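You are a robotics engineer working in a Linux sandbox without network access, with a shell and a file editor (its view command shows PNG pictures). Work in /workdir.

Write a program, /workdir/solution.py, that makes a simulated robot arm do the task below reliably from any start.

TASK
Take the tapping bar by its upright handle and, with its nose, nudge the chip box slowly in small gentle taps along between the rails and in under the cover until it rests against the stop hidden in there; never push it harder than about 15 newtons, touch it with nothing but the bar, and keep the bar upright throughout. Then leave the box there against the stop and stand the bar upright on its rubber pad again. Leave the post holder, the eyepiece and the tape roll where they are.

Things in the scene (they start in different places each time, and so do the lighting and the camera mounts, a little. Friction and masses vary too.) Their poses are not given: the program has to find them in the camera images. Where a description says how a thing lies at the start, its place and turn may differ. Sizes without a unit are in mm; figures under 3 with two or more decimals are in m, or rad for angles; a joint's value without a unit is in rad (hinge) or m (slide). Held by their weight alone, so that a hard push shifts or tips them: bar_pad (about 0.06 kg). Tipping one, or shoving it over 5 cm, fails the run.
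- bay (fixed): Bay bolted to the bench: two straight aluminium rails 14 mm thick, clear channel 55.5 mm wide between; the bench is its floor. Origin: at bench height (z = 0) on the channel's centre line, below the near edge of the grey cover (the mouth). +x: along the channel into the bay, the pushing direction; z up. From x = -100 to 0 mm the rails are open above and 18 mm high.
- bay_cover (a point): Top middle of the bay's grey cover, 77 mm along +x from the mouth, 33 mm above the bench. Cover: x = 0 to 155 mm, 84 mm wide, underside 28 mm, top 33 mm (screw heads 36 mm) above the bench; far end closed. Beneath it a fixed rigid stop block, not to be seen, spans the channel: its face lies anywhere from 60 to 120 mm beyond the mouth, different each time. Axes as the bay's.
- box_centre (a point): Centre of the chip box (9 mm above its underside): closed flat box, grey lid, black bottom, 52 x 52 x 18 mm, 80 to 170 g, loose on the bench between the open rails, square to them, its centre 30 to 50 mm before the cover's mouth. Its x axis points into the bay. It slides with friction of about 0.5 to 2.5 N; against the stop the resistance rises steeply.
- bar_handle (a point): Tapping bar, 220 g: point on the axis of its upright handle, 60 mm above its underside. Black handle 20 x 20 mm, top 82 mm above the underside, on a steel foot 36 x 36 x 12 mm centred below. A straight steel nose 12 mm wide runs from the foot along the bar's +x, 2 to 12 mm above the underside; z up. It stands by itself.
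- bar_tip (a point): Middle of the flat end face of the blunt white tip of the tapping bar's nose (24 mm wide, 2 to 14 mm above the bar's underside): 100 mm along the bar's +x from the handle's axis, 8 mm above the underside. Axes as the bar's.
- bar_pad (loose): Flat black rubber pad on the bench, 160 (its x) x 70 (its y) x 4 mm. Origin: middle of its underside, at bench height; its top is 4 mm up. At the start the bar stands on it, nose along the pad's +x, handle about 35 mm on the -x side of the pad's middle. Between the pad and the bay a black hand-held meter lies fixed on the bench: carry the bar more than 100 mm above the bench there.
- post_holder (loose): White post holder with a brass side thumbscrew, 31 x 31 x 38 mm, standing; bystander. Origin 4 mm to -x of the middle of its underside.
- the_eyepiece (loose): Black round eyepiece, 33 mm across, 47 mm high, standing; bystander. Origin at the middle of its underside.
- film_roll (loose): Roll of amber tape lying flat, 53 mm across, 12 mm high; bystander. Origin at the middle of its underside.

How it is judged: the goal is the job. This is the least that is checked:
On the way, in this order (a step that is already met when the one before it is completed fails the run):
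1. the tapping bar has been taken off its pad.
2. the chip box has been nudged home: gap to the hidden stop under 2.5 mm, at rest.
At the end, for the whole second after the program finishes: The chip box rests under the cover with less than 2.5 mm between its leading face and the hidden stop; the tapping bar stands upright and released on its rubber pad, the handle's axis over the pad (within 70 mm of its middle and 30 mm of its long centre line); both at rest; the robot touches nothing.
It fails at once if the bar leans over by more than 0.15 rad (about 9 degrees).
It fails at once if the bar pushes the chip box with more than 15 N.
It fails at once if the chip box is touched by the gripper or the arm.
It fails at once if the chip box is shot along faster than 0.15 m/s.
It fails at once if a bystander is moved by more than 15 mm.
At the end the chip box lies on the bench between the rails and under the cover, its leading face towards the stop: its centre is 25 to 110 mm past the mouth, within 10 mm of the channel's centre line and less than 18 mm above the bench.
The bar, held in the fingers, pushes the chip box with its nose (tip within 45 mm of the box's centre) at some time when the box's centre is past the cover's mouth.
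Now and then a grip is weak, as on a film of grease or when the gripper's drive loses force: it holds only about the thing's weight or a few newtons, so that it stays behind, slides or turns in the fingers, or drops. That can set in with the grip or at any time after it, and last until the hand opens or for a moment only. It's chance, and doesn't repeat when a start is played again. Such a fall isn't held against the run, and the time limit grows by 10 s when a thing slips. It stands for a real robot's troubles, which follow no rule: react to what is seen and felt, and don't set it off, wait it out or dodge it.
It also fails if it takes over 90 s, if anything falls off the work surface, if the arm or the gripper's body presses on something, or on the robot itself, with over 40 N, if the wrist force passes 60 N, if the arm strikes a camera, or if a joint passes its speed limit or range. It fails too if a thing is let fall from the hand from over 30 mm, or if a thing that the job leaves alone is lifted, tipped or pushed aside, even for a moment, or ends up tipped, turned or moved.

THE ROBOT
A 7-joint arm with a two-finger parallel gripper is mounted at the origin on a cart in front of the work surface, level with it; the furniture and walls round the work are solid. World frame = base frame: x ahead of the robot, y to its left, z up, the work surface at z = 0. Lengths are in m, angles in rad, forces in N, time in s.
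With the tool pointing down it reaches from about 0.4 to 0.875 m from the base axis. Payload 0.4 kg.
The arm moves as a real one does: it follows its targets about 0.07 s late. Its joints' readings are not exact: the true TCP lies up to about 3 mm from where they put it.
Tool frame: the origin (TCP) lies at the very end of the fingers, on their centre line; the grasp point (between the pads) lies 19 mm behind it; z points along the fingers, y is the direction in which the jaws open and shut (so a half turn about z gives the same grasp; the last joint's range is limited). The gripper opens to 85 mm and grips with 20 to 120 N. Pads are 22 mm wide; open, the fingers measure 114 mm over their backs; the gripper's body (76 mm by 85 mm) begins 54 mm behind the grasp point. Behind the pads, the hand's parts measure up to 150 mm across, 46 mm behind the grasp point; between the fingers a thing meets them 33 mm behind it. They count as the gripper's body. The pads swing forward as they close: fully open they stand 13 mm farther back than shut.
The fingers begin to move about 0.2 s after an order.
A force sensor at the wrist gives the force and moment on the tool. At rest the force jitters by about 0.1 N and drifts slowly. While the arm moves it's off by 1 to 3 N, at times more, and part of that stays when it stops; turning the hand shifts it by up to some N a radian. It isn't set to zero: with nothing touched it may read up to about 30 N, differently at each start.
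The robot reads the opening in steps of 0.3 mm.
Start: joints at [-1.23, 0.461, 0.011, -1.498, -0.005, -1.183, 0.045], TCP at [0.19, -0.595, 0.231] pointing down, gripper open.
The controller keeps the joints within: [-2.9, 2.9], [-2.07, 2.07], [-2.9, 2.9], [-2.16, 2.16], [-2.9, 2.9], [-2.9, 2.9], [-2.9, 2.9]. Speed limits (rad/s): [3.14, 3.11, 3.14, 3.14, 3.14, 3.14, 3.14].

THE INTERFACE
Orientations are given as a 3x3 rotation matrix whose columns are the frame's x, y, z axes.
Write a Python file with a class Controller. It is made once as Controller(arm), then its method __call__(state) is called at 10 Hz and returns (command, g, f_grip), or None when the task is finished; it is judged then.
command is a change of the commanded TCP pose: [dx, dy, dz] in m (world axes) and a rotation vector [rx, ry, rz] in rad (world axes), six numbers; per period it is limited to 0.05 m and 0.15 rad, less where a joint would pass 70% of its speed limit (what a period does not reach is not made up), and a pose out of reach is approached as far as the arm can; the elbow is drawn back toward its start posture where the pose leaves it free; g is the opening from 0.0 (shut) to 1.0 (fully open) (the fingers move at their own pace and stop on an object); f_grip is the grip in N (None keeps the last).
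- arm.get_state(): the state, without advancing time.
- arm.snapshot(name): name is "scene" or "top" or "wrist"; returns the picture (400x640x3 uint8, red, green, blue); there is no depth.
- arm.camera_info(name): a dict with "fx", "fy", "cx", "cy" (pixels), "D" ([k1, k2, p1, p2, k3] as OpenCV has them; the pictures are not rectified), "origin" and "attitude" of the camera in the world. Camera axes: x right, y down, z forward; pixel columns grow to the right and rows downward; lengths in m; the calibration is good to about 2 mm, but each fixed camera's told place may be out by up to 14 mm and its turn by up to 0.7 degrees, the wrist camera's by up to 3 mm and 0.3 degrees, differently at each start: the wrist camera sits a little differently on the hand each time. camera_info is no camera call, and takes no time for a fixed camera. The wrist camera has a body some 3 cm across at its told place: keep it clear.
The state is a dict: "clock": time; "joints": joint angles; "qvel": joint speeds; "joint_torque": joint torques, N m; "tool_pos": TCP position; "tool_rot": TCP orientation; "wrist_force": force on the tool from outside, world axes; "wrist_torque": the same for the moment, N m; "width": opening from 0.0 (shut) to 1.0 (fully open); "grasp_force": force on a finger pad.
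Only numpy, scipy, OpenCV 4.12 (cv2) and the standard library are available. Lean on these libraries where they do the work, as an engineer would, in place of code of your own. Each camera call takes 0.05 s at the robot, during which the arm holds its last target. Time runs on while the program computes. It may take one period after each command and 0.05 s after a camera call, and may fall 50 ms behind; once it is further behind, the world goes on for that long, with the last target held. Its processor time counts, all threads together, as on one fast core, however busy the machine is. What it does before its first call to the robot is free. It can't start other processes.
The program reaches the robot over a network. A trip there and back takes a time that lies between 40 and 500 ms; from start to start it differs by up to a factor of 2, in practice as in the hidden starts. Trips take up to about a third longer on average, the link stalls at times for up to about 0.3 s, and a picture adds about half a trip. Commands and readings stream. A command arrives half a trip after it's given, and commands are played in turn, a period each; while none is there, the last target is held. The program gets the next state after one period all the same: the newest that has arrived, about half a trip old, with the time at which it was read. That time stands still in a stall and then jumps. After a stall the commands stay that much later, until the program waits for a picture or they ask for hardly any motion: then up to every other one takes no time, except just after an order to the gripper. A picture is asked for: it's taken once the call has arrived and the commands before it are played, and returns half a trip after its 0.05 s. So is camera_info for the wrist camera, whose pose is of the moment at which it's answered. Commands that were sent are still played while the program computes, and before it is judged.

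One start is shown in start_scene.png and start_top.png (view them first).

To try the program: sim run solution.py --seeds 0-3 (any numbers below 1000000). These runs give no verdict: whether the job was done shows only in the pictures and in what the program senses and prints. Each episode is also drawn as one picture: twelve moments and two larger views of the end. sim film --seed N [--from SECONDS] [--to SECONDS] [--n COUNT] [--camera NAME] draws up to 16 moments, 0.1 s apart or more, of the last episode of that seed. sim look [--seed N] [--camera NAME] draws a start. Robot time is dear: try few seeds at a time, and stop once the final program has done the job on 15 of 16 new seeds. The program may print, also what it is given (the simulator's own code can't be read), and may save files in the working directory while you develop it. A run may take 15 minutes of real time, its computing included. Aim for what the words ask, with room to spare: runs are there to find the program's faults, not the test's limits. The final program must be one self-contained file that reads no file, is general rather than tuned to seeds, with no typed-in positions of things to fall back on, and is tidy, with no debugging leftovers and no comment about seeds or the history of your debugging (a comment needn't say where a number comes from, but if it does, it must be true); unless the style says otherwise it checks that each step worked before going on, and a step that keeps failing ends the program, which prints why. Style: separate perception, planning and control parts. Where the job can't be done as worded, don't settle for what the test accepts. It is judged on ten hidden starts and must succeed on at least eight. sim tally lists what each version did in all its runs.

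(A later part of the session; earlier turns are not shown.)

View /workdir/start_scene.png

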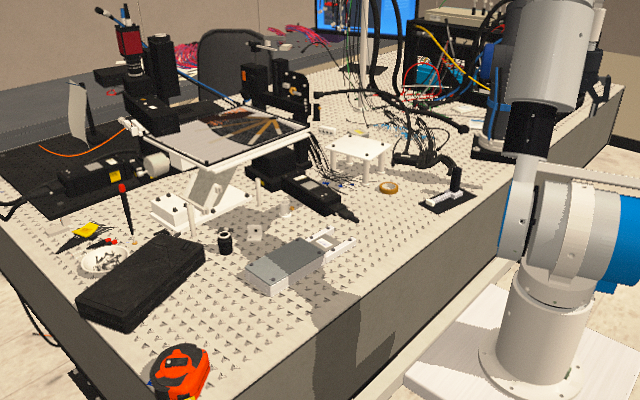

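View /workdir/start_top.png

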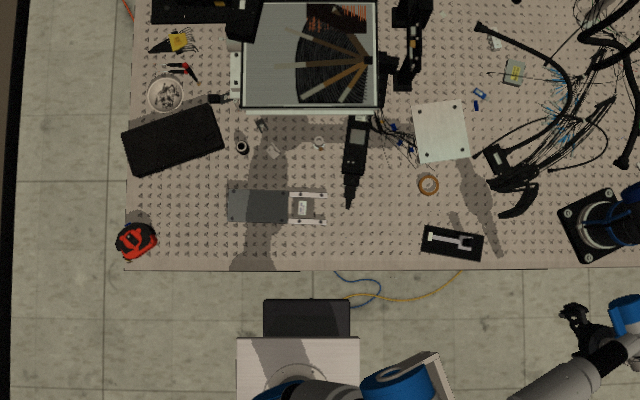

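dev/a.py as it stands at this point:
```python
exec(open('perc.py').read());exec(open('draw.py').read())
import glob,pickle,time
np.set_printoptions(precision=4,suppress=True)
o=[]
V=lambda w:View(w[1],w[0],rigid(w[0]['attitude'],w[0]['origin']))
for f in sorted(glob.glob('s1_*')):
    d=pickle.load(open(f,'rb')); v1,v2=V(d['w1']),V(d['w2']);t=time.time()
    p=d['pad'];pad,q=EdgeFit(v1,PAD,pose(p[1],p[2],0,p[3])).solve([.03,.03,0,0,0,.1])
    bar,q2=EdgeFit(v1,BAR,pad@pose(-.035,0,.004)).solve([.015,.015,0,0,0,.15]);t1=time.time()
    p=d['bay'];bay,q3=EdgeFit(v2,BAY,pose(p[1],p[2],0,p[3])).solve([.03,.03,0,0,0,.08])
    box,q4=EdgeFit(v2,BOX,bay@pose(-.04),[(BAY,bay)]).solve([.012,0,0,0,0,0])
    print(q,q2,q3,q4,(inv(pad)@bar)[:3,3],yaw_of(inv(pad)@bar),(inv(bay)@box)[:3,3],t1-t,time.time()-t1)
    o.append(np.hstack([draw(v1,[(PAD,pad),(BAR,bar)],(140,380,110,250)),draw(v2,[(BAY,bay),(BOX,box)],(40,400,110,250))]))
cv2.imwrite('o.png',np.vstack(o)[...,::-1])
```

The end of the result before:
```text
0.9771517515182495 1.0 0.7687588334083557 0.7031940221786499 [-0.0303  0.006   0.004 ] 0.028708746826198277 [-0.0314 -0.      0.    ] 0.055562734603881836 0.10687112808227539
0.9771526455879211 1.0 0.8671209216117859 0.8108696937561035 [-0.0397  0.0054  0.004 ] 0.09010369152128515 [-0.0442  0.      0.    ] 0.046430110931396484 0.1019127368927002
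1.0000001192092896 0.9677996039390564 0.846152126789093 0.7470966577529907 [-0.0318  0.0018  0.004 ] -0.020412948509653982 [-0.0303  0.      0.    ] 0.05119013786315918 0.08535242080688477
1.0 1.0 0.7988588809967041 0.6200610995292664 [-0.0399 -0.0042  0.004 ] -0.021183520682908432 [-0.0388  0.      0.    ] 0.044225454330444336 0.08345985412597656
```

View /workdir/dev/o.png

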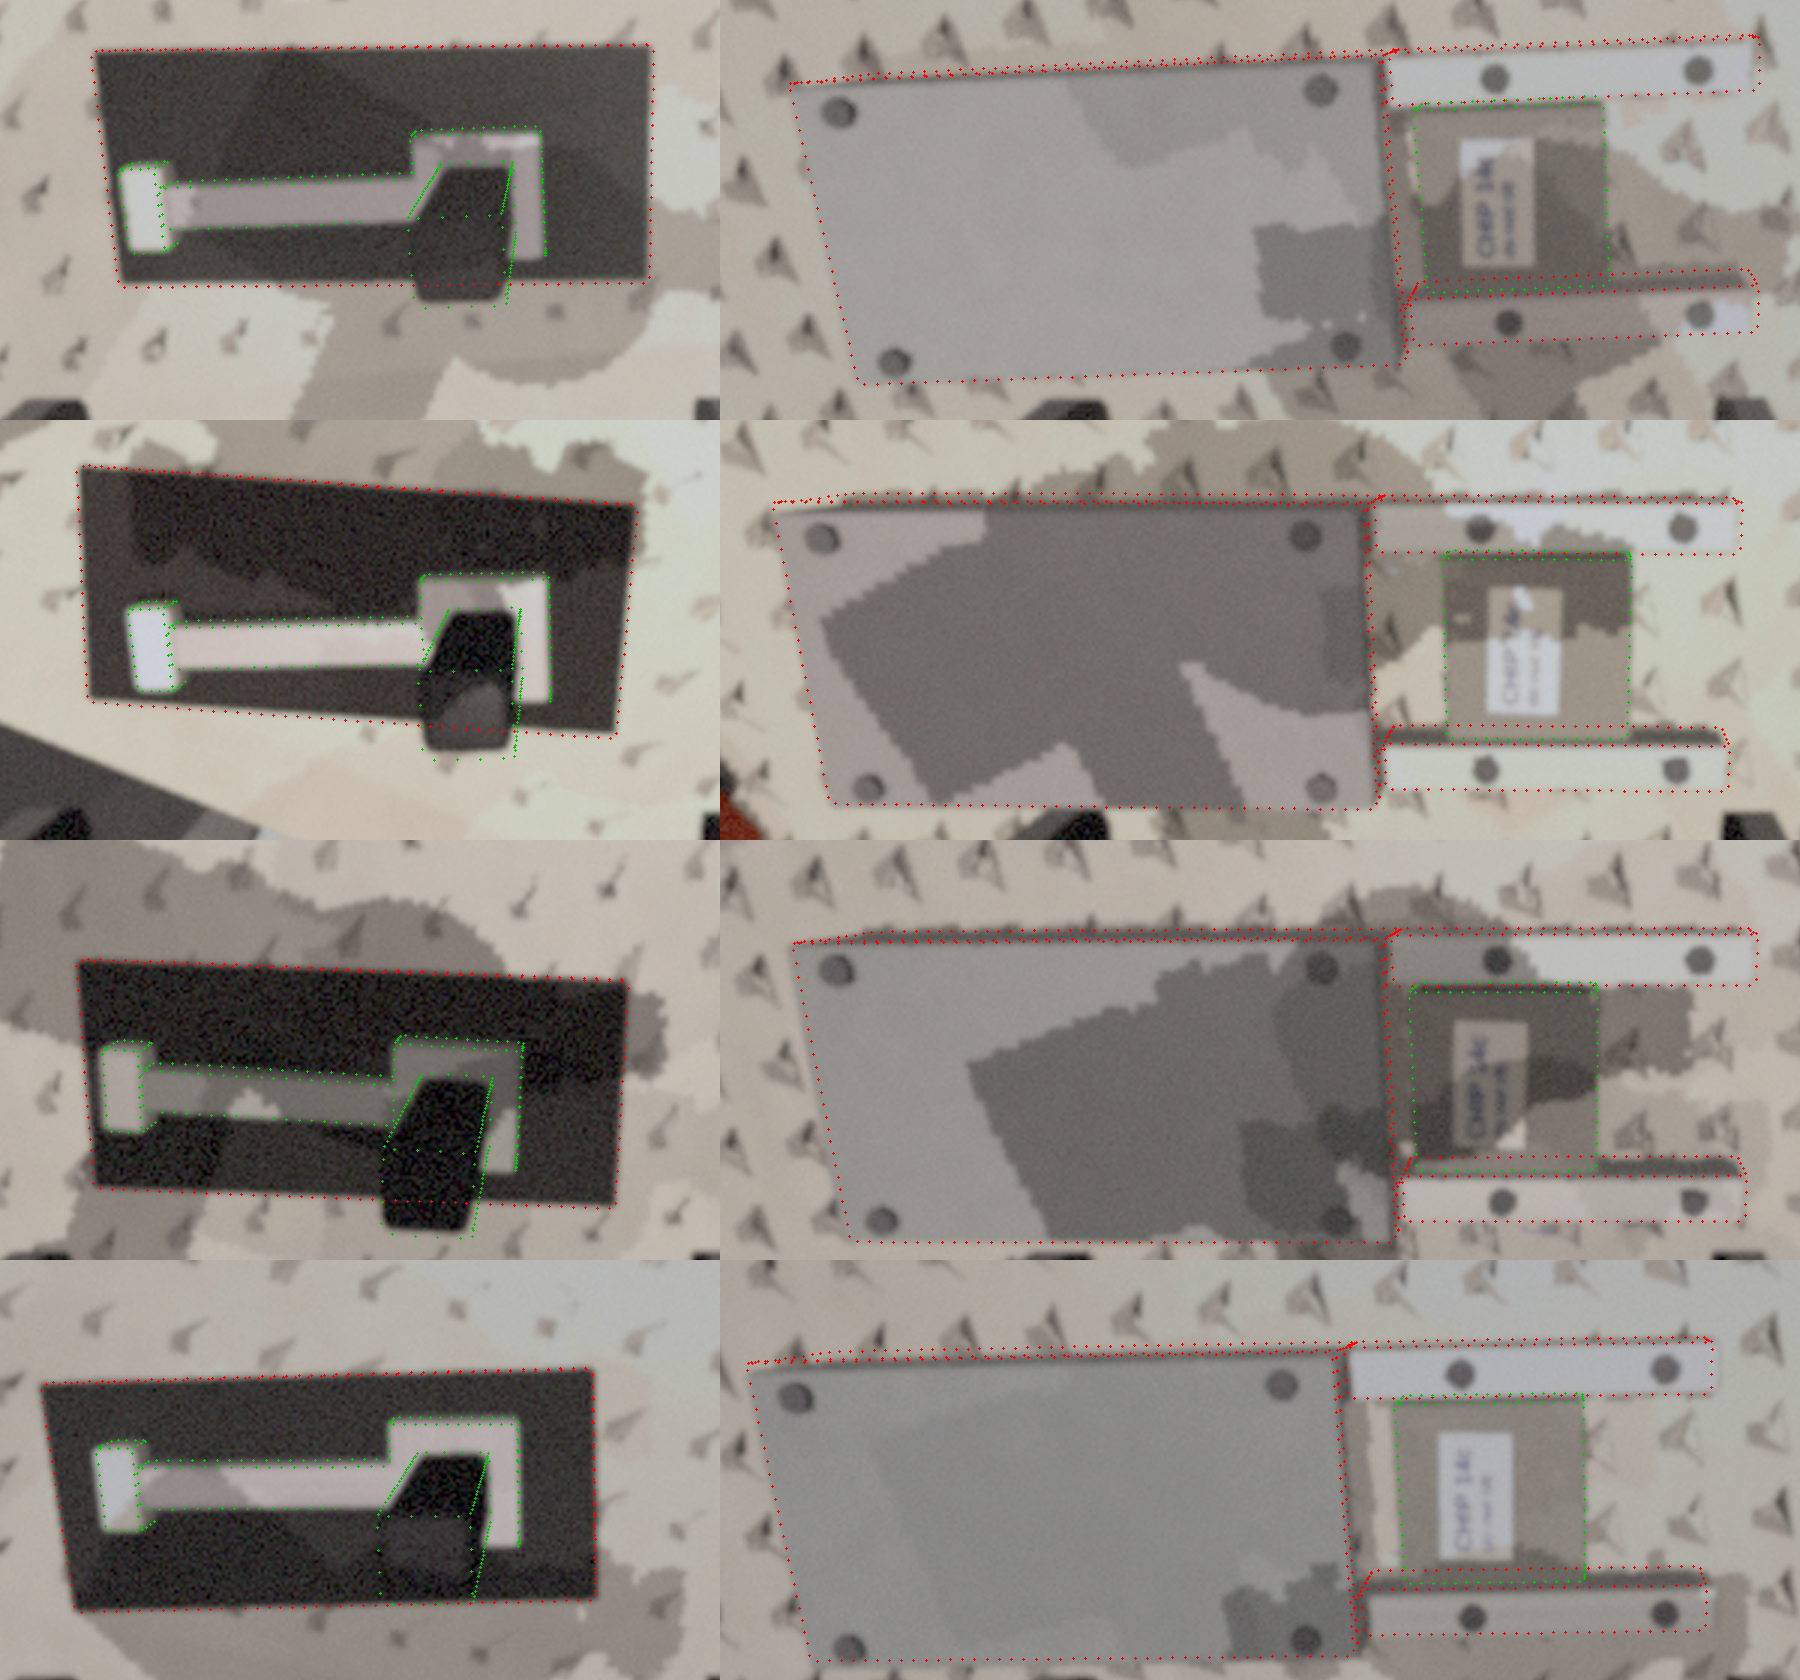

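```bash
cd /workdir/dev; (cat perc.py; sed '/^if __name__/,$d' coarse.py; cat <<'E'
import pickle,os
Rot=Rotation
np.set_printoptions(precision=4,suppress=True)
HAND=rigid(np.array([[0,-1,0],[-1,0,0],[0,0,-1.]]),[0,0,.038])
class Controller:
    def __init__(s,arm): s.arm=arm; s.gen=s.run(); s.T=None; s.g=1.; s.L=[]; s.D={}; s.tag=''
    def __call__(s,st):
        s.st=st
        if s.T is None: s.T=rigid(st['tool_rot'],st['tool_pos'])
        s.L.append((s.tag,s.T.copy(),st))
        T=next(s.gen,None)
        if T is None:
            s.D['L']=s.L; pickle.dump(s.D,open('/workdir/dev/s2_%d.pkl'%os.getpid(),'wb')); return None
        c=np.r_[T[:3,3]-s.T[:3,3],Rot.from_matrix(T[:3,:3]@s.T[:3,:3].T).as_rotvec()]; s.T=T
        return c,s.g,70.
    def wait(s,n):
        for k in range(n): yield s.T
    def move(s,T,v=.25,w=5):
        T0=s.T; d=T[:3,3]-T0[:3,3]; r=Rot.from_matrix(T[:3,:3]@T0[:3,:3].T).as_rotvec()
        n=int(max(np.linalg.norm(d)/v,np.linalg.norm(r)/.8)*10)+4
        u=np.linspace(0,1,n+1)[1:]; u=u*u*(3-2*u)
        for k in u: yield rigid(Rot.from_rotvec(r*k).as_matrix()@T0[:3,:3],T0[:3,3]+d*k)
        yield from s.wait(w)
    def shot(s,name):
        im=s.arm.snapshot('wrist'); st=s.arm.get_state(); T=rigid(st['tool_rot'],st['tool_pos'])
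        s.D[name]=(im,s.info,T@s.mount,T)
        return View(im,s.info,T@s.mount)
    def run(s):
        top=s.arm.camera_info('top'),s.arm.snapshot('top')
        s.info=s.arm.camera_info('wrist'); s.mount=inv(s.T)@rigid(s.info['attitude'],s.info['origin'])
        p=find_pad(*top); b=find_bay(*top)[0]
        pad=pose(p[1],p[2],0,p[3]); bay=pose(b[1],b[2],0,b[3])
        yield from s.move(bay@pose(-.02,0,.1)@HAND)
        v=s.shot('bay')
        bay,q3=EdgeFit(v,BAY,bay).solve([.03,.03,0,0,0,.08])
        box,q4=EdgeFit(v,BOX,bay@pose(-.04),[(BAY,bay)]).solve([.012,0,0,0,0,0])
        yield from s.move(pad@pose(-.035,0,.1)@HAND)
        v=s.shot('pad')
        pad,q=EdgeFit(v,PAD,pad).solve([.03,.03,0,0,0,.1])
        bar,q2=EdgeFit(v,BAR,pad@pose(-.035,0,.004)).solve([.015,.015,0,0,0,.15])
        s.D.update(BAR=bar,BAY=bay,BOX=box); s.tag='grasp'; s.g=.65
        yield from s.move(bar@pose(0,0,.06)@HAND,w=0)
        yield from s.move(bar@HAND,.1)
        s.shot('pre'); s.g=0
        yield from s.wait(14)
        s.shot('held'); s.tag='lift'
        yield from s.move(bar@pose(0,0,.015)@HAND,.1); s.shot('lift')
        yield from s.move(bar@pose(0,0,.11)@HAND,.15,0)
        x=(inv(bay)@box)[0,3]-.026-.008
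        at=lambda x,z=.005:bay@pose(x-.1,0,z)@HAND
        yield from s.move(at(x,.114),w=2); s.shot('high')
        yield from s.move(at(x,.03),.1); s.shot('low')
        yield from s.move(at(x),.04); s.shot('down')
        F=lambda:-s.st['wrist_force']@bay[:3,0]
        f0=F(); s.tag='tap'
        while x<-.002:
            for d in (.001,.0035,.005,.003,.002,.002): yield at(x+d-.0)
            x+=.005
        s.tag='slow';x-=.003
        while F()-f0<6 and x<.075:
            x+=.0002; yield at(x)
        yield from s.wait(6); s.shot('stop')
        x0=x; s.tag='back'
        for k in range(20):
            x-=.0003; yield at(x)
        yield from s.wait(5); s.tag='tap2'
        for e in (-.003,-.002,-.001,0):
            for d in (-.002,0,0,-.002,-.004,-.004,-.004): yield at(x0+e+d)
        yield from s.move(at(-.03),.05); s.shot('out')
E
) > p2.py; cd ..; sim run dev/p2.py --seeds 4-5 --film; cd dev; cat > a.py <<'E'
exec(open('perc.py').read());exec(open('draw.py').read())
import glob,pickle,time,sys
np.set_printoptions(precision=2,suppress=True,linewidth=200)
HAND=rigid(np.array([[0,-1,0],[-1,0,0],[0,0,-1.]]),[0,0,.038])
f=sorted(glob.glob('s2_*'))[int(sys.argv[1])]
d=pickle.load(open(f,'rb')); B=inv(d['BAY'])
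for k,(tag,T,st) in enumerate(d['L']):
    if tag in sys.argv[2:] and (tag!='slow' or k%6==0 or d['L'][k+22][0]!='slow'):
        print(tag,'%.2f'%st['clock'],'%.2f'%(apply(B,T[:3,3])[0]*1e3+100),apply(B,st['tool_pos'])*1e3+[100,0,0],B[:3,:3]@st['wrist_force'],B[:3,:3]@st['wrist_torque'],'%.1f %.1f'%(st['width']*85,st['grasp_force']))
E
python3 a.py 0 grasp tap slow back tap2
```

```text
seed 4: ran (62.6 s, 0.68 s of it while the program computed)
  peaks (forces smoothed over 0.04 s; joint_speed as a share of its limit): {'wrist_N': 8.13, 'joint_speed': 0.26}
seed 5: ran (49.87 s, 0.65 s of it while the program computed)
  peaks (forces smoothed over 0.04 s; joint_speed as a share of its limit): {'wrist_N': 7.94, 'joint_speed': 0.67}
seed 4 drawn, picture: /workdir/pics/film_14_4.png
seed 5 drawn, picture: /workdir/pics/film_14_5.png
2 run
grasp 8.03 -346.22 [-346.19   23.41  138.46] [-1.11  4.66 -1.62] [ 0.13  0.03 -0.02] 85.1 0.0
grasp 8.12 -346.81 [-346.28   23.31  138.35] [-1.38  4.83 -1.31] [ 0.15  0.02 -0.03] 85.1 0.0
grasp 8.22 -347.52 [-347.34   20.88  135.02] [-1.52  4.36 -0.64] [ 0.14  0.02 -0.03] 85.1 0.0
grasp 8.33 -348.11 [-348.57   17.25  125.03] [-0.41  4.79 -1.61] [ 0.12  0.04 -0.02] 72.8 0.0
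grasp 8.43 -348.36 [-348.8    15.53  113.21] [-1.77  5.77 -1.86] [ 0.13  0.03 -0.02] 58.8 0.0
grasp 8.53 -348.36 [-348.63   15.11  104.76] [-2.1   5.87 -2.75] [ 0.13  0.03 -0.02] 55.3 0.0
grasp 8.63 -348.36 [-348.74   14.83  101.09] [-1.77  4.86 -2.05] [ 0.13  0.04 -0.02] 55.3 0.0
grasp 8.72 -348.36 [-349.1    14.42  100.  ] [-1.16  4.67 -1.12] [ 0.13  0.03 -0.02] 55.3 0.0
grasp 8.83 -348.36 [-349.29   14.23   95.27] [-0.5   4.82 -1.48] [ 0.13  0.04 -0.02] 55.3 0.0
grasp 8.93 -348.36 [-349.23   14.52   88.38] [-0.45  4.47 -1.04] [ 0.13  0.04 -0.03] 55.3 0.0
grasp 9.02 -348.36 [-349.05   15.12   80.84] [-1.49  4.31 -1.76] [ 0.14  0.02 -0.02] 55.3 0.0
grasp 9.12 -348.36 [-349.19   14.91   71.88] [-2.33  4.52 -0.36] [ 0.13  0.02 -0.03] 55.3 0.0
grasp 9.22 -348.36 [-348.97   15.01   63.57] [-1.64  4.39 -1.  ] [ 0.13  0.03 -0.02] 55.3 0.0
grasp 9.32 -348.36 [-348.76   15.15   54.57] [-1.22  4.68 -0.81] [ 0.13  0.04 -0.02] 55.3 0.0
grasp 9.43 -348.36 [-348.68   15.21   47.56] [-0.88  5.17 -2.02] [ 0.13  0.03 -0.02] 55.3 0.0
grasp 9.53 -348.36 [-348.64   15.23   43.76] [-1.59  4.28 -1.57] [ 0.13  0.03 -0.02] 55.3 0.0
grasp 9.63 -348.36 [-348.67   15.13   42.32] [-1.26  4.6  -1.61] [ 0.13  0.03 -0.02] 55.3 0.0
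grasp 9.71 -348.36 [-348.71   15.06   42.33] [-1.6   4.51 -1.3 ] [ 0.12  0.04 -0.03] 55.3 0.0
grasp 9.83 -348.36 [-348.71   15.07   42.33] [-1.49  4.57 -1.55] [ 0.13  0.03 -0.02] 55.3 0.0
grasp 9.93 -348.36 [-348.7    15.07   42.33] [-1.39  4.57 -1.43] [ 0.12  0.03 -0.02] 55.3 0.0
grasp 10.25 -348.36 [-348.72   15.07   42.33] [-1.5   4.62 -1.47] [ 0.13  0.04 -0.02] 55.3 0.0
grasp 10.35 -348.36 [-348.69   15.06   42.32] [-1.51  4.56 -1.78] [ 0.14  0.05 -0.02] 55.3 0.0
grasp 10.43 -348.36 [-348.45   14.89   42.29] [-1.41  4.89 -1.59] [ 0.13  0.03 -0.03] 55.3 0.0
grasp 10.54 -348.36 [-348.39   14.84   42.28] [-1.54  4.71 -1.43] [ 0.13  0.04 -0.02] 42.1 0.0
grasp 10.64 -348.36 [-348.6    14.96   42.27] [-1.56  4.67 -1.58] [ 0.13  0.04 -0.03] 27.2 0.0
grasp 10.74 -348.36 [-348.88   14.79   42.4 ] [-1.85  4.53  4.95] [ 0.04  0.05 -0.03] 19.2 69.8
grasp 10.84 -348.36 [-348.88   14.78   42.4 ] [-1.68  4.37  6.51] [ 0.09  0.02 -0.02] 19.2 69.9
grasp 10.94 -348.36 [-348.88   14.79   42.4 ] [-1.54  4.39  6.47] [ 0.1   0.01 -0.02] 19.2 69.9
grasp 11.04 -348.36 [-348.88   14.78   42.4 ] [-1.58  4.68  6.43] [ 0.1   0.01 -0.01] 19.2 69.9
grasp 11.13 -348.36 [-348.88   14.79   42.4 ] [-1.45  4.48  6.6 ] [ 0.09  0.01 -0.02] 19.2 69.9
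grasp 11.24 -348.36 [-348.87   14.79   42.4 ] [-1.52  4.63  6.41] [ 0.1   0.02 -0.03] 19.2 69.9
grasp 11.35 -348.36 [-348.87   14.78   42.4 ] [-1.66  4.45  6.33] [ 0.1   0.01 -0.02] 19.2 69.9
grasp 11.45 -348.36 [-348.87   14.78   42.4 ] [-1.44  4.43  6.5 ] [ 0.1   0.01 -0.02] 19.2 69.9
grasp 11.55 -348.36 [-348.87   14.78   42.4 ] [-1.58  4.3   6.56] [ 0.09  0.02 -0.02] 19.2 69.9
tap 19.60 -64.30 [-65.75   0.29  43.66] [-1.65  4.75 -3.54] [ 0.12  0.06 -0.02] 19.2 68.6
tap 19.71 -61.80 [-65.67   0.43  43.41] [-1.44  4.84 -3.69] [ 0.14  0.06 -0.02] 19.2 68.6
tap 19.82 -60.30 [-64.5    0.58  43.34] [-1.42  5.04 -3.68] [ 0.14  0.08 -0.02] 19.2 68.6
tap 19.92 -62.30 [-62.05   0.71  43.31] [-1.78  4.59 -3.41] [ 0.14  0.04 -0.02] 19.2 68.6
tap 20.02 -63.30 [-60.67   0.83  43.27] [-1.24  4.43 -3.81] [ 0.13  0.03 -0.02] 19.2 68.6
tap 20.12 -63.30 [-61.33   0.95  43.26] [-1.42  4.8  -3.72] [ 0.13  0.05 -0.02] 19.2 68.6
tap 20.23 -59.30 [-61.87   0.85  43.32] [-1.35  4.42 -3.81] [ 0.14  0.06 -0.01] 19.2 68.6
tap 20.30 -56.80 [-62.04   0.39  43.49] [-1.75  4.78 -3.56] [ 0.13  0.06 -0.02] 19.2 68.6
tap 20.43 -55.30 [-60.6    0.04  43.66] [-2.09  4.18 -3.92] [ 0.13  0.08 -0.02] 19.2 68.6
tap 20.52 -57.30 [-57.9   -0.07  43.69] [-1.59  4.59 -3.69] [ 0.13  0.04 -0.02] 19.2 68.6
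tap 20.60 -58.30 [-56.63  -0.12  43.72] [-1.57  4.68 -3.74] [ 0.12  0.09 -0.02] 19.2 68.6
tap 20.73 -58.30 [-57.21  -0.08  43.75] [-1.78  4.87 -3.66] [ 0.13  0.06 -0.01] 19.2 68.6
tap 20.82 -54.30 [-57.61  -0.06  43.76] [-1.7   4.86 -3.87] [ 0.13  0.06 -0.02] 19.2 68.6
tap 20.91 -51.80 [-57.82  -0.11  43.77] [-1.96  4.79 -3.65] [ 0.14  0.08 -0.02] 19.2 68.6
tap 21.02 -50.30 [-55.45  -0.16  43.78] [-1.91  5.59 -3.64] [ 0.14  0.12 -0.02] 19.2 68.5
tap 21.12 -52.30 [-52.56  -0.17  43.76] [-1.51  5.17 -3.77] [ 0.14  0.13 -0.02] 19.2 68.5
tap 21.22 -53.30 [-51.11  -0.18  43.74] [-1.47  4.66 -3.74] [ 0.14  0.09 -0.01] 19.2 68.5
tap 21.32 -53.30 [-51.75  -0.11  43.77] [-1.7   4.5  -3.69] [ 0.13  0.06 -0.02] 19.2 68.5
tap 21.43 -49.30 [-52.18  -0.04  43.77] [-1.38  4.76 -3.82] [ 0.13  0.06 -0.02] 19.2 68.5
tap 21.52 -46.80 [-52.36   0.01  43.73] [-1.6   5.01 -3.73] [ 0.15  0.07 -0.02] 19.2 68.5
tap 21.62 -45.30 [-50.73  -0.19  43.8 ] [-2.4   5.12 -3.75] [ 0.14  0.17 -0.01] 19.2 68.5
tap 21.73 -47.30 [-47.89  -0.25  43.8 ] [-2.11  5.14 -3.75] [ 0.13  0.15 -0.02] 19.2 68.5
tap 21.82 -48.30 [-46.42  -0.22  43.76] [-1.45  4.76 -3.78] [ 0.14  0.04 -0.02] 19.2 68.5
tap 21.92 -48.30 [-46.85  -0.17  43.79] [-1.58  4.98 -3.54] [ 0.13  0.06 -0.02] 19.2 68.5
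tap 22.02 -44.30 [-47.3   -0.12  43.81] [-1.24  4.79 -3.58] [ 0.13  0.05 -0.02] 19.2 68.5
tap 22.12 -41.80 [-47.44  -0.07  43.77] [-1.55  4.79 -3.84] [ 0.13  0.07 -0.02] 19.2 68.5
tap 22.22 -40.30 [-45.72  -0.06  43.75] [-1.7   4.39 -4.51] [ 0.14  0.17 -0.01] 19.2 68.5
tap 22.32 -42.30 [-43.07  -0.21  43.77] [-1.95  4.33 -3.88] [ 0.13  0.14 -0.03] 19.2 68.5
tap 22.43 -43.30 [-41.49  -0.21  43.76] [-1.48  4.67 -3.9 ] [ 0.14  0.05 -0.01] 19.2 68.5
tap 22.52 -43.30 [-41.73  -0.18  43.79] [-1.39  4.54 -3.89] [ 0.12  0.05 -0.02] 19.2 68.5
tap 22.60 -39.30 [-42.04  -0.15  43.82] [-1.53  4.67 -3.85] [ 0.14  0.05 -0.02] 19.2 68.5
tap 22.73 -36.80 [-42.24  -0.13  43.84] [-1.84  4.78 -3.53] [ 0.13  0.09 -0.02] 19.2 68.5
tap 22.82 -35.30 [-40.71  -0.11  43.93] [-2.01  5.53 -3.69] [ 0.15  0.16 -0.01] 19.2 68.5
tap 22.92 -37.30 [-38.16  -0.25  43.83] [-2.12  4.56 -3.8 ] [ 0.12  0.13 -0.02] 19.2 68.5
tap 23.02 -38.30 [-36.68  -0.21  43.69] [-1.37  4.54 -3.79] [ 0.13  0.07 -0.02] 19.2 68.5
tap 23.11 -38.30 [-36.73  -0.16  43.68] [-1.46  4.89 -3.81] [ 0.15  0.06 -0.02] 19.2 68.5
tap 23.21 -34.30 [-37.05  -0.15  43.72] [-1.33  4.86 -3.67] [ 0.13  0.06 -0.01] 19.2 68.5
tap 23.32 -31.80 [-37.23  -0.13  43.74] [-1.59  4.57 -3.7 ] [ 0.13  0.06 -0.02] 19.2 68.5
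tap 23.42 -30.30 [-35.72   0.01  43.79] [-1.57  4.9  -4.08] [ 0.15  0.15 -0.01] 19.2 68.5
tap 23.51 -32.30 [-33.37  -0.19  43.96] [-1.9   4.75 -3.86] [ 0.13  0.13 -0.01] 19.2 68.5
tap 23.62 -33.30 [-31.73  -0.27  43.87] [-1.47  4.73 -3.98] [ 0.13  0.05 -0.02] 19.2 68.5
tap 23.73 -33.30 [-31.75  -0.18  43.71] [-1.73  4.59 -3.67] [ 0.13  0.05 -0.02] 19.2 68.5
tap 23.82 -29.30 [-31.97  -0.15  43.73] [-1.62  4.72 -3.58] [ 0.14  0.06 -0.02] 19.2 68.5
tap 23.92 -26.80 [-32.13  -0.13  43.75] [-1.71  4.74 -3.84] [ 0.14  0.06 -0.02] 19.2 68.5
tap 24.02 -25.30 [-30.95   0.02  43.77] [-1.54  4.54 -3.93] [ 0.14  0.16 -0.02] 19.2 68.5
tap 24.12 -27.30 [-28.26  -0.17  43.86] [-1.47  4.42 -3.32] [ 0.14  0.13 -0.02] 19.2 68.5
tap 24.23 -28.30 [-26.82  -0.23  43.72] [-1.42  4.77 -3.6 ] [ 0.13  0.05 -0.02] 19.2 68.5
tap 24.31 -28.30 [-26.83  -0.2   43.69] [-1.62  4.8  -3.72] [ 0.14  0.07 -0.02] 19.2 68.5
tap 24.43 -24.30 [-26.96  -0.18  43.7 ] [-1.56  4.65 -3.99] [ 0.13  0.06 -0.02] 19.2 68.5
tap 24.50 -21.80 [-27.09  -0.17  43.71] [-1.42  4.74 -3.83] [ 0.14  0.06 -0.03] 19.2 68.5
tap 24.62 -20.30 [-25.74   0.12  43.74] [-1.73  5.11 -4.25] [ 0.16  0.16 -0.02] 19.2 68.5
tap 24.73 -22.30 [-23.24  -0.15  43.97] [-1.3   4.71 -3.94] [ 0.14  0.14 -0.01] 19.2 68.5
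tap 24.81 -23.30 [-21.82  -0.25  43.89] [-1.41  4.61 -3.42] [ 0.12  0.06 -0.02] 19.2 68.5
tap 24.93 -23.30 [-21.83  -0.18  43.74] [-1.68  4.86 -3.8 ] [ 0.14  0.04 -0.02] 19.2 68.5
tap 25.02 -19.30 [-21.83  -0.18  43.75] [-1.84  4.57 -3.98] [ 0.12  0.1  -0.02] 19.2 68.5
tap 25.10 -16.80 [-21.96  -0.16  43.76] [-1.67  4.73 -3.77] [ 0.13  0.06 -0.02] 19.2 68.5
tap 25.23 -15.30 [-20.72   0.01  43.79] [-1.84  4.58 -3.82] [ 0.14  0.17 -0.02] 19.2 68.5
tap 25.32 -17.30 [-18.49  -0.1   43.79] [-1.81  4.9  -4.15] [ 0.14  0.13 -0.01] 19.2 68.5
tap 25.41 -18.30 [-16.9   -0.16  43.7 ] [-1.13  4.81 -3.78] [ 0.12  0.07 -0.02] 19.2 68.5
tap 25.52 -18.30 [-16.9   -0.15  43.69] [-1.84  4.82 -4.19] [ 0.14  0.06 -0.02] 19.2 68.5
tap 25.62 -14.30 [-16.92  -0.16  43.69] [-1.96  4.64 -3.8 ] [ 0.11  0.13 -0.03] 19.2 68.5
tap 25.73 -11.80 [-16.95  -0.15  43.69] [-1.64  4.96 -3.89] [ 0.13  0.06 -0.02] 19.2 68.5
tap 25.82 -10.30 [-15.94   0.06  43.72] [-2.44  4.71 -4.12] [ 0.15  0.18 -0.02] 19.2 68.5
tap 25.91 -12.30 [-13.67  -0.13  43.95] [-1.81  4.49 -3.78] [ 0.14  0.13 -0.01] 19.2 68.5
tap 25.98 -13.30 [-12.15  -0.28  43.98] [-1.51  4.87 -3.25] [ 0.12  0.09 -0.02] 19.2 68.5
tap 26.11 -13.30 [-11.91  -0.22  43.79] [-1.68  4.91 -3.41] [ 0.15  0.06 -0.02] 19.2 68.5
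tap 26.23 -9.30 [-11.92  -0.22  43.8 ] [-1.72  4.85 -3.76] [ 0.13  0.1  -0.03] 19.2 68.5
tap 26.32 -6.80 [-11.87  -0.2   43.78] [-1.87  4.95 -3.98] [ 0.14  0.11 -0.01] 19.2 68.5
tap 26.42 -5.30 [-10.84   0.    43.8 ] [-2.33  5.06 -3.8 ] [ 0.14  0.17 -0.03] 19.2 68.5
tap 26.52 -7.30 [-8.28 -0.08 43.72] [-2.34  4.9  -4.01] [ 0.13  0.13 -0.02] 19.2 68.5
tap 26.62 -8.30 [-6.88 -0.15 43.68] [-1.41  4.88 -3.49] [ 0.12  0.09 -0.02] 19.2 68.5
tap 26.73 -8.30 [-6.89 -0.14 43.67] [-1.65  4.83 -3.59] [ 0.13  0.1  -0.03] 19.2 68.5
tap 26.81 -4.30 [-6.92 -0.14 43.67] [-1.93  4.74 -3.78] [ 0.11  0.12 -0.03] 19.2 68.5
tap 26.92 -1.80 [-6.91 -0.14 43.67] [-2.01  4.84 -3.72] [ 0.12  0.14 -0.03] 19.2 68.5
tap 27.02 -0.30 [-5.75  0.06 43.71] [-2.26  5.07 -3.85] [ 0.15  0.17 -0.01] 19.2 68.5
tap 27.12 -2.30 [-3.51 -0.17 43.98] [-1.45  5.21 -4.04] [ 0.14  0.14 -0.01] 19.2 68.5
tap 27.23 -3.30 [-1.93 -0.31 43.94] [-1.35  4.78 -3.75] [ 0.12  0.04 -0.02] 19.2 68.5
tap 27.32 -3.30 [-1.95 -0.24 43.84] [-1.64  4.84 -3.87] [ 0.15  0.05 -0.02] 19.2 68.5
slow 27.42 -3.10 [-1.92 -0.24 43.84] [-1.96  4.71 -3.8 ] [ 0.11  0.13 -0.03] 19.2 68.5
slow 28.01 -1.90 [-2.72 -0.29 43.88] [-1.49  4.74 -3.73] [ 0.14  0.06 -0.01] 19.2 68.5
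slow 28.62 -0.70 [-2.71 -0.26 43.81] [-1.46  4.88 -3.74] [ 0.12  0.05 -0.02] 19.2 68.5
slow 29.22 0.50 [-0.56  0.29 43.53] [-1.99  5.08 -3.97] [ 0.15  0.14 -0.02] 19.2 68.5
slow 29.82 1.70 [ 0.94 -0.18 43.81] [-1.98  4.7  -3.89] [ 0.14  0.15 -0.01] 19.2 68.5
slow 30.43 2.90 [ 2.23 -0.21 43.94] [-1.86  4.63 -4.28] [ 0.14  0.15 -0.01] 19.2 68.5
slow 31.02 4.10 [ 3.18 -0.05 43.66] [-1.74  4.94 -3.96] [ 0.13  0.15 -0.02] 19.2 68.5
slow 31.62 5.30 [ 4.42 -0.14 43.8 ] [-2.05  4.7  -3.87] [ 0.14  0.15 -0.02] 19.2 68.5
slow 32.22 6.50 [ 5.64 -0.2  43.93] [-2.05  4.86 -3.92] [ 0.14  0.15 -0.02] 19.2 68.5
slow 32.83 7.70 [ 6.81 -0.06 43.62] [-1.88  4.8  -3.73] [ 0.12  0.14 -0.03] 19.2 68.5
slow 33.42 8.90 [ 8.   -0.11 43.76] [-1.88  4.64 -4.05] [ 0.14  0.15 -0.01] 19.2 68.5
slow 33.84 10.10 [ 8.85 -0.17 43.86] [-1.8   4.58 -3.99] [ 0.14  0.15 -0.02] 19.2 68.5
slow 34.62 11.30 [10.45 -0.12 43.63] [-2.02  4.75 -3.5 ] [ 0.13  0.14 -0.03] 19.2 68.5
slow 35.22 12.50 [11.58 -0.08 43.73] [-1.89  4.76 -4.03] [ 0.14  0.15 -0.01] 19.2 68.5
slow 35.80 13.70 [12.73 -0.17 43.87] [-1.8   4.69 -4.12] [ 0.14  0.15 -0.01] 19.2 68.5
slow 36.41 14.90 [13.86 -0.27 43.94] [-2.08  4.73 -3.75] [ 0.13  0.14 -0.02] 19.2 68.5
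slow 37.00 16.10 [15.35 -0.03 43.66] [-2.12  4.65 -4.16] [ 0.13  0.15 -0.01] 19.2 68.5
slow 37.62 17.30 [16.52 -0.15 43.81] [-1.99  4.68 -4.01] [ 0.14  0.15 -0.01] 19.2 68.5
slow 38.23 18.50 [17.69 -0.22 43.97] [-2.06  4.89 -3.6 ] [ 0.14  0.16 -0.01] 19.2 68.5
slow 38.83 19.70 [19.13 -0.06 43.64] [-2.06  4.99 -3.95] [ 0.13  0.14 -0.02] 19.2 68.5
slow 39.42 20.90 [20.23 -0.13 43.79] [-1.99  4.98 -3.84] [ 0.13  0.15 -0.02] 19.2 68.5
slow 40.01 22.10 [21.35 -0.19 43.93] [-1.95  4.72 -3.8 ] [ 0.14  0.15 -0.01] 19.2 68.5
slow 40.62 23.30 [22.49 -0.05 43.64] [-1.99  4.76 -4.1 ] [ 0.13  0.15 -0.02] 19.2 68.5
slow 41.23 24.50 [23.59 -0.15 43.81] [-2.16  4.63 -3.75] [ 0.13  0.15 -0.02] 19.2 68.5
slow 41.82 25.70 [24.74 -0.21 43.96] [-1.8   4.62 -4.18] [ 0.14  0.15 -0.02] 19.2 68.5
slow 42.42 26.90 [26.21 -0.03 43.62] [-1.92  4.79 -3.79] [ 0.13  0.15 -0.02] 19.2 68.5
slow 43.02 28.10 [27.38 -0.11 43.78] [-2.09  4.73 -3.83] [ 0.14  0.15 -0.01] 19.2 68.5
slow 43.62 29.30 [28.48 -0.21 43.96] [-1.89  4.7  -4.  ] [ 0.14  0.15 -0.02] 19.2 68.5
slow 44.22 30.50 [29.57 -0.06 43.66] [-2.    4.74 -4.1 ] [ 0.13  0.14 -0.01] 19.2 68.5
slow 44.83 31.70 [30.96 -0.15 43.82] [-1.64  4.71 -4.14] [ 0.13  0.15 -0.02] 19.2 68.5
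slow 45.42 32.90 [32.22 -0.18 43.9 ] [-2.06  4.69 -3.78] [ 0.13  0.14 -0.02] 19.2 68.5
slow 46.02 34.10 [33.28 -0.06 43.68] [-2.    4.66 -3.74] [ 0.14  0.15 -0.02] 19.2 68.5
slow 46.62 35.30 [34.46 -0.18 43.87] [-1.92  4.77 -3.85] [ 0.14  0.15 -0.01] 19.2 68.5
slow 47.23 36.50 [35.55 -0.14 43.63] [-2.09  4.72 -3.66] [ 0.13  0.15 -0.02] 19.2 68.5
slow 47.82 37.70 [36.95 -0.06 43.72] [-2.01  4.64 -3.94] [ 0.14  0.15 -0.01] 19.2 68.5
slow 48.42 38.90 [38.14 -0.18 43.9 ] [-1.93  4.68 -3.91] [ 0.14  0.15 -0.01] 19.2 68.5
slow 49.02 40.10 [39.22 -0.06 43.63] [-1.9   4.45 -3.89] [ 0.12  0.15 -0.03] 19.2 68.5
slow 49.62 41.30 [40.4  -0.15 43.81] [-2.03  4.39 -4.07] [ 0.12  0.15 -0.02] 19.2 68.5
slow 50.20 42.50 [41.74 -0.19 43.96] [-2.09  4.79 -3.7 ] [ 0.13  0.15 -0.01] 19.2 68.5
slow 50.83 43.70 [42.87 -0.05 43.69] [-1.96  4.82 -4.29] [ 0.13  0.15 -0.01] 19.2 68.5
slow 51.02 44.10 [43.24 -0.1  43.76] [-1.94  4.51 -4.11] [ 0.13  0.15 -0.02] 19.2 68.5
slow 51.12 44.30 [43.44 -0.11 43.78] [-1.74  4.43 -4.05] [ 0.13  0.14 -0.01] 19.2 68.5
slow 51.20 44.50 [43.6  -0.14 43.82] [-1.87  4.65 -4.08] [ 0.13  0.15 -0.02] 19.2 68.5
slow 51.30 44.70 [43.79 -0.15 43.85] [-1.67  4.64 -4.1 ] [ 0.14  0.15 -0.01] 19.2 68.5
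slow 51.42 44.90 [44.01 -0.17 43.88] [-1.8   4.62 -4.19] [ 0.14  0.14 -0.01] 19.2 68.5
slow 51.52 45.10 [44.22 -0.18 43.92] [-1.76  4.71 -4.1 ] [ 0.14  0.15 -0.01] 19.2 68.5
slow 51.62 45.30 [44.35 -0.22 43.96] [-2.04  4.53 -4.23] [ 0.14  0.15 -0.01] 19.2 68.5
slow 51.72 45.50 [44.58 -0.23 43.98] [-1.84  4.58 -3.89] [ 0.13  0.16 -0.02] 19.2 68.5
slow 51.81 45.70 [45.   -0.21 43.81] [-2.17  4.64 -3.44] [ 0.12  0.14 -0.02] 19.2 68.5
slow 51.92 45.90 [45.2  -0.12 43.6 ] [-1.64  4.39 -3.62] [ 0.11  0.14 -0.02] 19.2 68.5
slow 52.01 46.10 [45.36 -0.1  43.6 ] [-1.94  4.57 -3.95] [ 0.12  0.17 -0.03] 19.2 68.5
slow 52.12 46.30 [45.39 -0.08 43.63] [-3.11  4.25 -4.05] [ 0.06  0.39 -0.04] 19.2 68.5
slow 52.23 46.50 [45.41 -0.08 43.66] [-4.25  4.45 -3.44] [ 0.05  0.6  -0.05] 19.2 68.5
slow 52.33 46.70 [45.44 -0.07 43.69] [-5.36  3.98 -3.05] [ 0.03  0.83 -0.05] 19.2 68.6
slow 52.42 46.90 [45.47 -0.06 43.72] [-6.93  4.12 -2.47] [ 0.02  1.08 -0.06] 19.2 68.7
slow 52.52 47.10 [45.48 -0.05 43.75] [-7.81  4.19 -1.95] [ 0.01  1.25 -0.06] 19.2 68.8
slow 52.62 47.10 [45.51 -0.04 43.78] [-8.47  4.2  -1.87] [ 0.    1.38 -0.07] 19.2 68.8
slow 52.72 47.10 [45.53 -0.03 43.79] [-9.08  3.94 -1.99] [-0.    1.51 -0.07] 19.2 68.8
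slow 52.83 47.10 [45.54 -0.03 43.8 ] [-9.09  3.92 -1.77] [-0.01  1.49 -0.06] 19.2 68.8
slow 52.92 47.10 [45.53 -0.03 43.79] [-9.02  4.05 -1.76] [-0.    1.49 -0.07] 19.2 68.8
slow 53.02 47.10 [45.53 -0.03 43.79] [-9.01  4.13 -1.71] [-0.01  1.49 -0.07] 19.2 68.8
slow 53.12 47.10 [45.53 -0.03 43.8 ] [-8.92  4.11 -1.71] [-0.    1.49 -0.07] 19.2 68.8
back 53.47 46.80 [45.53 -0.03 43.79] [-9.02  4.   -1.65] [-0.01  1.49 -0.07] 19.2 68.8
back 53.56 46.50 [45.53 -0.03 43.79] [-9.03  4.19 -1.67] [-0.01  1.49 -0.07] 19.2 68.8
back 53.66 46.20 [45.53 -0.03 43.8 ] [-8.93  3.96 -1.83] [-0.01  1.49 -0.07] 19.2 68.8
back 53.76 45.90 [45.53 -0.03 43.8 ] [-9.16  4.09 -1.61] [-0.01  1.49 -0.06] 19.2 68.8
back 53.86 45.60 [45.53 -0.03 43.79] [-8.97  3.92 -1.56] [-0.01  1.49 -0.07] 19.2 68.8
back 53.97 45.30 [45.53 -0.05 43.8 ] [-8.96  3.83 -1.72] [-0.06  1.5  -0.1 ] 19.2 68.9
back 54.07 45.00 [45.53 -0.06 43.8 ] [-8.95  3.43 -1.86] [-0.09  1.5  -0.12] 19.2 68.9
back 54.16 44.70 [45.53 -0.07 43.81] [-9.14  3.54 -1.99] [-0.13  1.5  -0.14] 19.2 68.9
back 54.24 44.40 [45.53 -0.08 43.81] [-8.82  3.36 -1.96] [-0.15  1.5  -0.15] 19.2 68.9
back 54.34 44.10 [45.54 -0.08 43.8 ] [-8.96  3.09 -2.11] [-0.18  1.53 -0.18] 19.2 68.8
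back 54.45 43.80 [45.54 -0.09 43.8 ] [-8.97  3.11 -2.12] [-0.22  1.5  -0.19] 19.2 68.8
back 54.54 43.50 [45.54 -0.11 43.81] [-8.84  3.02 -2.38] [-0.25  1.53 -0.21] 19.2 68.8
back 54.66 43.20 [45.55 -0.12 43.81] [-8.66  2.93 -2.62] [-0.29  1.53 -0.23] 19.2 68.8
back 54.76 42.90 [45.55 -0.12 43.81] [-8.51  2.75 -2.75] [-0.3   1.52 -0.24] 19.2 68.7
back 54.87 42.60 [45.52 -0.13 43.79] [-6.04  3.44 -3.99] [-0.18  1.06 -0.19] 19.2 68.6
back 54.97 42.30 [45.4  -0.14 43.78] [-2.99  4.72 -3.89] [ 0.05  0.37 -0.06] 19.2 68.7
back 55.06 42.00 [45.11 -0.34 43.74] [-1.3   4.45 -4.08] [ 0.13  0.04 -0.02] 19.2 68.8
back 55.17 41.70 [44.07 -0.74 43.72] [-1.36  4.38 -4.1 ] [ 0.13  0.05 -0.01] 19.2 68.8
back 55.27 41.40 [43.18 -1.06 43.72] [-1.55  4.93 -3.72] [ 0.13  0.06 -0.02] 19.2 68.8
back 55.36 41.10 [42.51 -1.12 43.63] [-1.44  5.06 -3.71] [ 0.12  0.05 -0.02] 19.2 68.8
back 55.47 41.10 [41.75 -0.42 43.28] [-1.6   5.22 -3.92] [ 0.13  0.05 -0.01] 19.2 68.8
back 55.56 41.10 [41.34 -0.1  43.08] [-1.51  4.7  -3.91] [ 0.13  0.06 -0.02] 19.2 68.8
back 55.65 41.10 [41.25  0.04 43.01] [-1.15  4.68 -3.55] [ 0.13  0.06 -0.02] 19.2 68.8
back 55.77 41.10 [41.22  0.18 42.95] [-1.59  4.57 -3.77] [ 0.13  0.05 -0.01] 19.2 68.8
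back 55.87 41.10 [41.2   0.24 42.92] [-1.54  4.59 -3.77] [ 0.12  0.05 -0.01] 19.2 68.8
tap2 55.97 42.10 [41.19  0.28 42.91] [-1.77  4.51 -3.85] [ 0.13  0.05 -0.01] 19.2 68.8
tap2 56.06 44.10 [41.19  0.29 42.9 ] [-1.43  4.55 -3.74] [ 0.12  0.05 -0.02] 19.2 68.8
tap2 56.17 44.10 [41.18  0.29 42.9 ] [-1.16  4.69 -3.59] [ 0.12  0.06 -0.02] 19.2 68.8
tap2 56.27 42.10 [41.56  0.39 42.89] [-1.54  4.56 -3.87] [ 0.13  0.06 -0.02] 19.2 68.8
tap2 56.30 40.10 [41.71  0.43 42.9 ] [-1.42  4.85 -4.04] [ 0.12  0.06 -0.01] 19.2 68.8
tap2 56.30 40.10 [41.71  0.43 42.9 ] [-1.42  4.85 -4.04] [ 0.12  0.06 -0.01] 19.2 68.8
tap2 56.57 40.10 [41.42  0.21 43.32] [-1.58  4.58 -3.85] [ 0.11  0.04 -0.02] 19.2 68.8
tap2 56.67 43.10 [41.37  0.03 43.71] [-1.87  4.84 -3.97] [ 0.13  0.06 -0.02] 19.2 68.8
tap2 56.77 45.10 [41.25 -0.1  43.99] [-1.63  4.35 -3.92] [ 0.13  0.05 -0.01] 19.2 68.8
tap2 56.87 45.10 [41.25 -0.1  43.99] [-1.45  4.75 -3.9 ] [ 0.13  0.05 -0.02] 19.2 68.8
tap2 56.96 43.10 [42.    0.07 43.99] [-1.31  4.92 -4.11] [ 0.13  0.06 -0.02] 19.2 68.8
tap2 57.07 41.10 [43.1   0.34 43.99] [-1.63  4.84 -4.09] [ 0.14  0.05 -0.01] 19.2 68.8
tap2 57.16 41.10 [43.14  0.34 44.  ] [-1.56  4.76 -3.56] [ 0.12  0.05 -0.02] 19.2 68.8
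tap2 57.26 41.10 [43.07  0.33 43.99] [-1.06  4.76 -3.56] [ 0.14  0.02 -0.01] 19.2 68.8
tap2 57.37 44.10 [42.33  0.16 43.99] [-1.71  5.   -4.03] [ 0.13  0.06 -0.02] 19.2 68.8
tap2 57.46 46.10 [41.95  0.06 44.  ] [-1.73  4.87 -4.16] [ 0.13  0.05 -0.02] 19.2 68.8
tap2 57.57 46.10 [41.87  0.04 43.99] [-1.05  4.83 -4.09] [ 0.14  0.03 -0.02] 19.2 68.8
tap2 57.67 44.10 [42.47 -0.15 44.2 ] [-1.75  5.03 -4.27] [ 0.13  0.07 -0.02] 19.2 68.8
tap2 57.76 42.10 [43.63 -0.55 44.51] [-1.31  4.51 -3.75] [ 0.12  0.04 -0.01] 19.2 68.8
tap2 57.87 42.10 [43.79 -0.6  44.55] [-1.47  4.42 -3.72] [ 0.12  0.05 -0.02] 19.2 68.7
tap2 57.96 42.10 [43.79 -0.59 44.55] [-1.61  4.67 -3.8 ] [ 0.15  0.05 -0.02] 19.2 68.7
tap2 58.06 45.10 [43.5  -0.66 44.54] [-1.58  4.54 -3.72] [ 0.13  0.06 -0.02] 19.2 68.7
tap2 58.11 47.10 [43.39 -0.69 44.54] [-1.7   4.62 -3.97] [ 0.13  0.05 -0.01] 19.2 68.7
tap2 58.25 47.10 [43.13 -0.75 44.55] [-1.76  5.09 -3.99] [ 0.13  0.08 -0.02] 19.2 68.7
tap2 58.37 45.10 [43.61 -0.63 44.54] [-2.01  4.65 -4.21] [ 0.13  0.08 -0.02] 19.2 68.7
tap2 58.47 43.10 [44.59 -0.4  44.55] [-1.64  4.7  -3.91] [ 0.13  0.05 -0.02] 19.2 68.7
tap2 58.56 43.10 [44.69 -0.37 44.54] [-1.35  4.55 -3.74] [ 0.13  0.04 -0.02] 19.2 68.7
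tap2 58.67 43.10 [44.67 -0.38 44.54] [-1.04  4.85 -3.91] [ 0.15  0.02 -0.02] 19.2 68.7
tap2 58.77 42.45 [44.36 -0.45 44.54] [-1.54  4.65 -3.85] [ 0.13  0.05 -0.01] 19.2 68.7
tap2 58.87 40.59 [44.03 -0.47 44.42] [-1.39  5.03 -3.83] [ 0.13  0.05 -0.02] 19.2 68.7
tap2 58.95 37.69 [43.41 -0.5  44.15] [-1.65  4.98 -3.97] [ 0.13  0.05 -0.02] 19.2 68.7
tap2 59.05 33.87 [42.05 -0.8  44.1 ] [-1.16  4.47 -3.87] [ 0.13  0.04 -0.02] 19.2 68.7
tap2 59.15 29.31 [39.69 -1.18 43.96] [-0.94  4.32 -3.84] [ 0.11  0.04 -0.02] 19.2 68.7
tap2 59.26 24.15 [35.86 -0.5  43.19] [-1.28  5.44 -3.74] [ 0.13  0.05 -0.02] 19.2 68.7
tap2 59.36 18.53 [31.59  0.15 42.4 ] [-1.27  5.36 -4.35] [ 0.12  0.05 -0.02] 19.2 68.8
tap2 59.47 12.62 [26.41  0.66 41.58] [-0.82  4.85 -3.89] [ 0.12  0.05 -0.02] 19.2 68.8
tap2 59.57 6.55 [21.4   1.06 41.07] [-0.96  4.79 -4.15] [ 0.13  0.03 -0.02] 19.2 68.8
tap2 59.66 0.48 [15.86  0.8  41.69] [-0.13  4.01 -3.86] [ 0.12  0.04 -0.02] 19.2 68.8
tap2 59.77 -5.43 [ 8.81  0.27 42.74] [-0.91  4.36 -3.99] [ 0.12  0.05 -0.02] 19.2 68.8
tap2 59.86 -11.05 [ 3.04  0.02 43.31] [-1.54  4.65 -3.86] [ 0.13  0.06 -0.02] 19.2 68.8
tap2 59.97 -16.21 [-3.55 -0.08 43.6 ] [-1.44  4.72 -3.83] [ 0.13  0.05 -0.02] 19.2 68.8
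tap2 60.05 -20.77 [-8.4  -0.11 43.7 ] [-1.54  4.79 -3.92] [ 0.12  0.05 -0.02] 19.2 68.8
tap2 60.17 -24.59 [-14.73  -0.13  43.75] [-1.06  4.76 -3.39] [ 0.13  0.04 -0.02] 19.2 68.8
tap2 60.26 -27.49 [-19.17  -0.13  43.76] [-1.57  4.9  -3.88] [ 0.13  0.06 -0.02] 19.2 68.8
tap2 60.34 -29.35 [-22.71  -0.14  43.77] [-1.11  4.58 -3.74] [ 0.13  0.06 -0.02] 19.2 68.8
tap2 60.47 -30.00 [-26.92  -0.13  43.77] [-1.5   5.21 -3.33] [ 0.13  0.06 -0.02] 19.2 68.8
tap2 60.56 -30.00 [-29.03  -0.13  43.78] [-1.65  5.39 -3.6 ] [ 0.13  0.06 -0.02] 19.2 68.8
tap2 60.65 -30.00 [-30.19  -0.13  43.78] [-1.46  4.81 -3.92] [ 0.13  0.06 -0.02] 19.2 68.8
tap2 60.77 -30.00 [-30.45  -0.13  43.77] [-1.26  4.48 -3.87] [ 0.14  0.05 -0.01] 19.2 68.8
tap2 60.85 -30.00 [-30.45  -0.13  43.77] [-1.29  4.7  -3.8 ] [ 0.13  0.05 -0.02] 19.2 68.8
tap2 60.95 -30.00 [-30.45  -0.14  43.78] [-1.36  4.65 -3.8 ] [ 0.13  0.06 -0.02] 19.2 68.8
```

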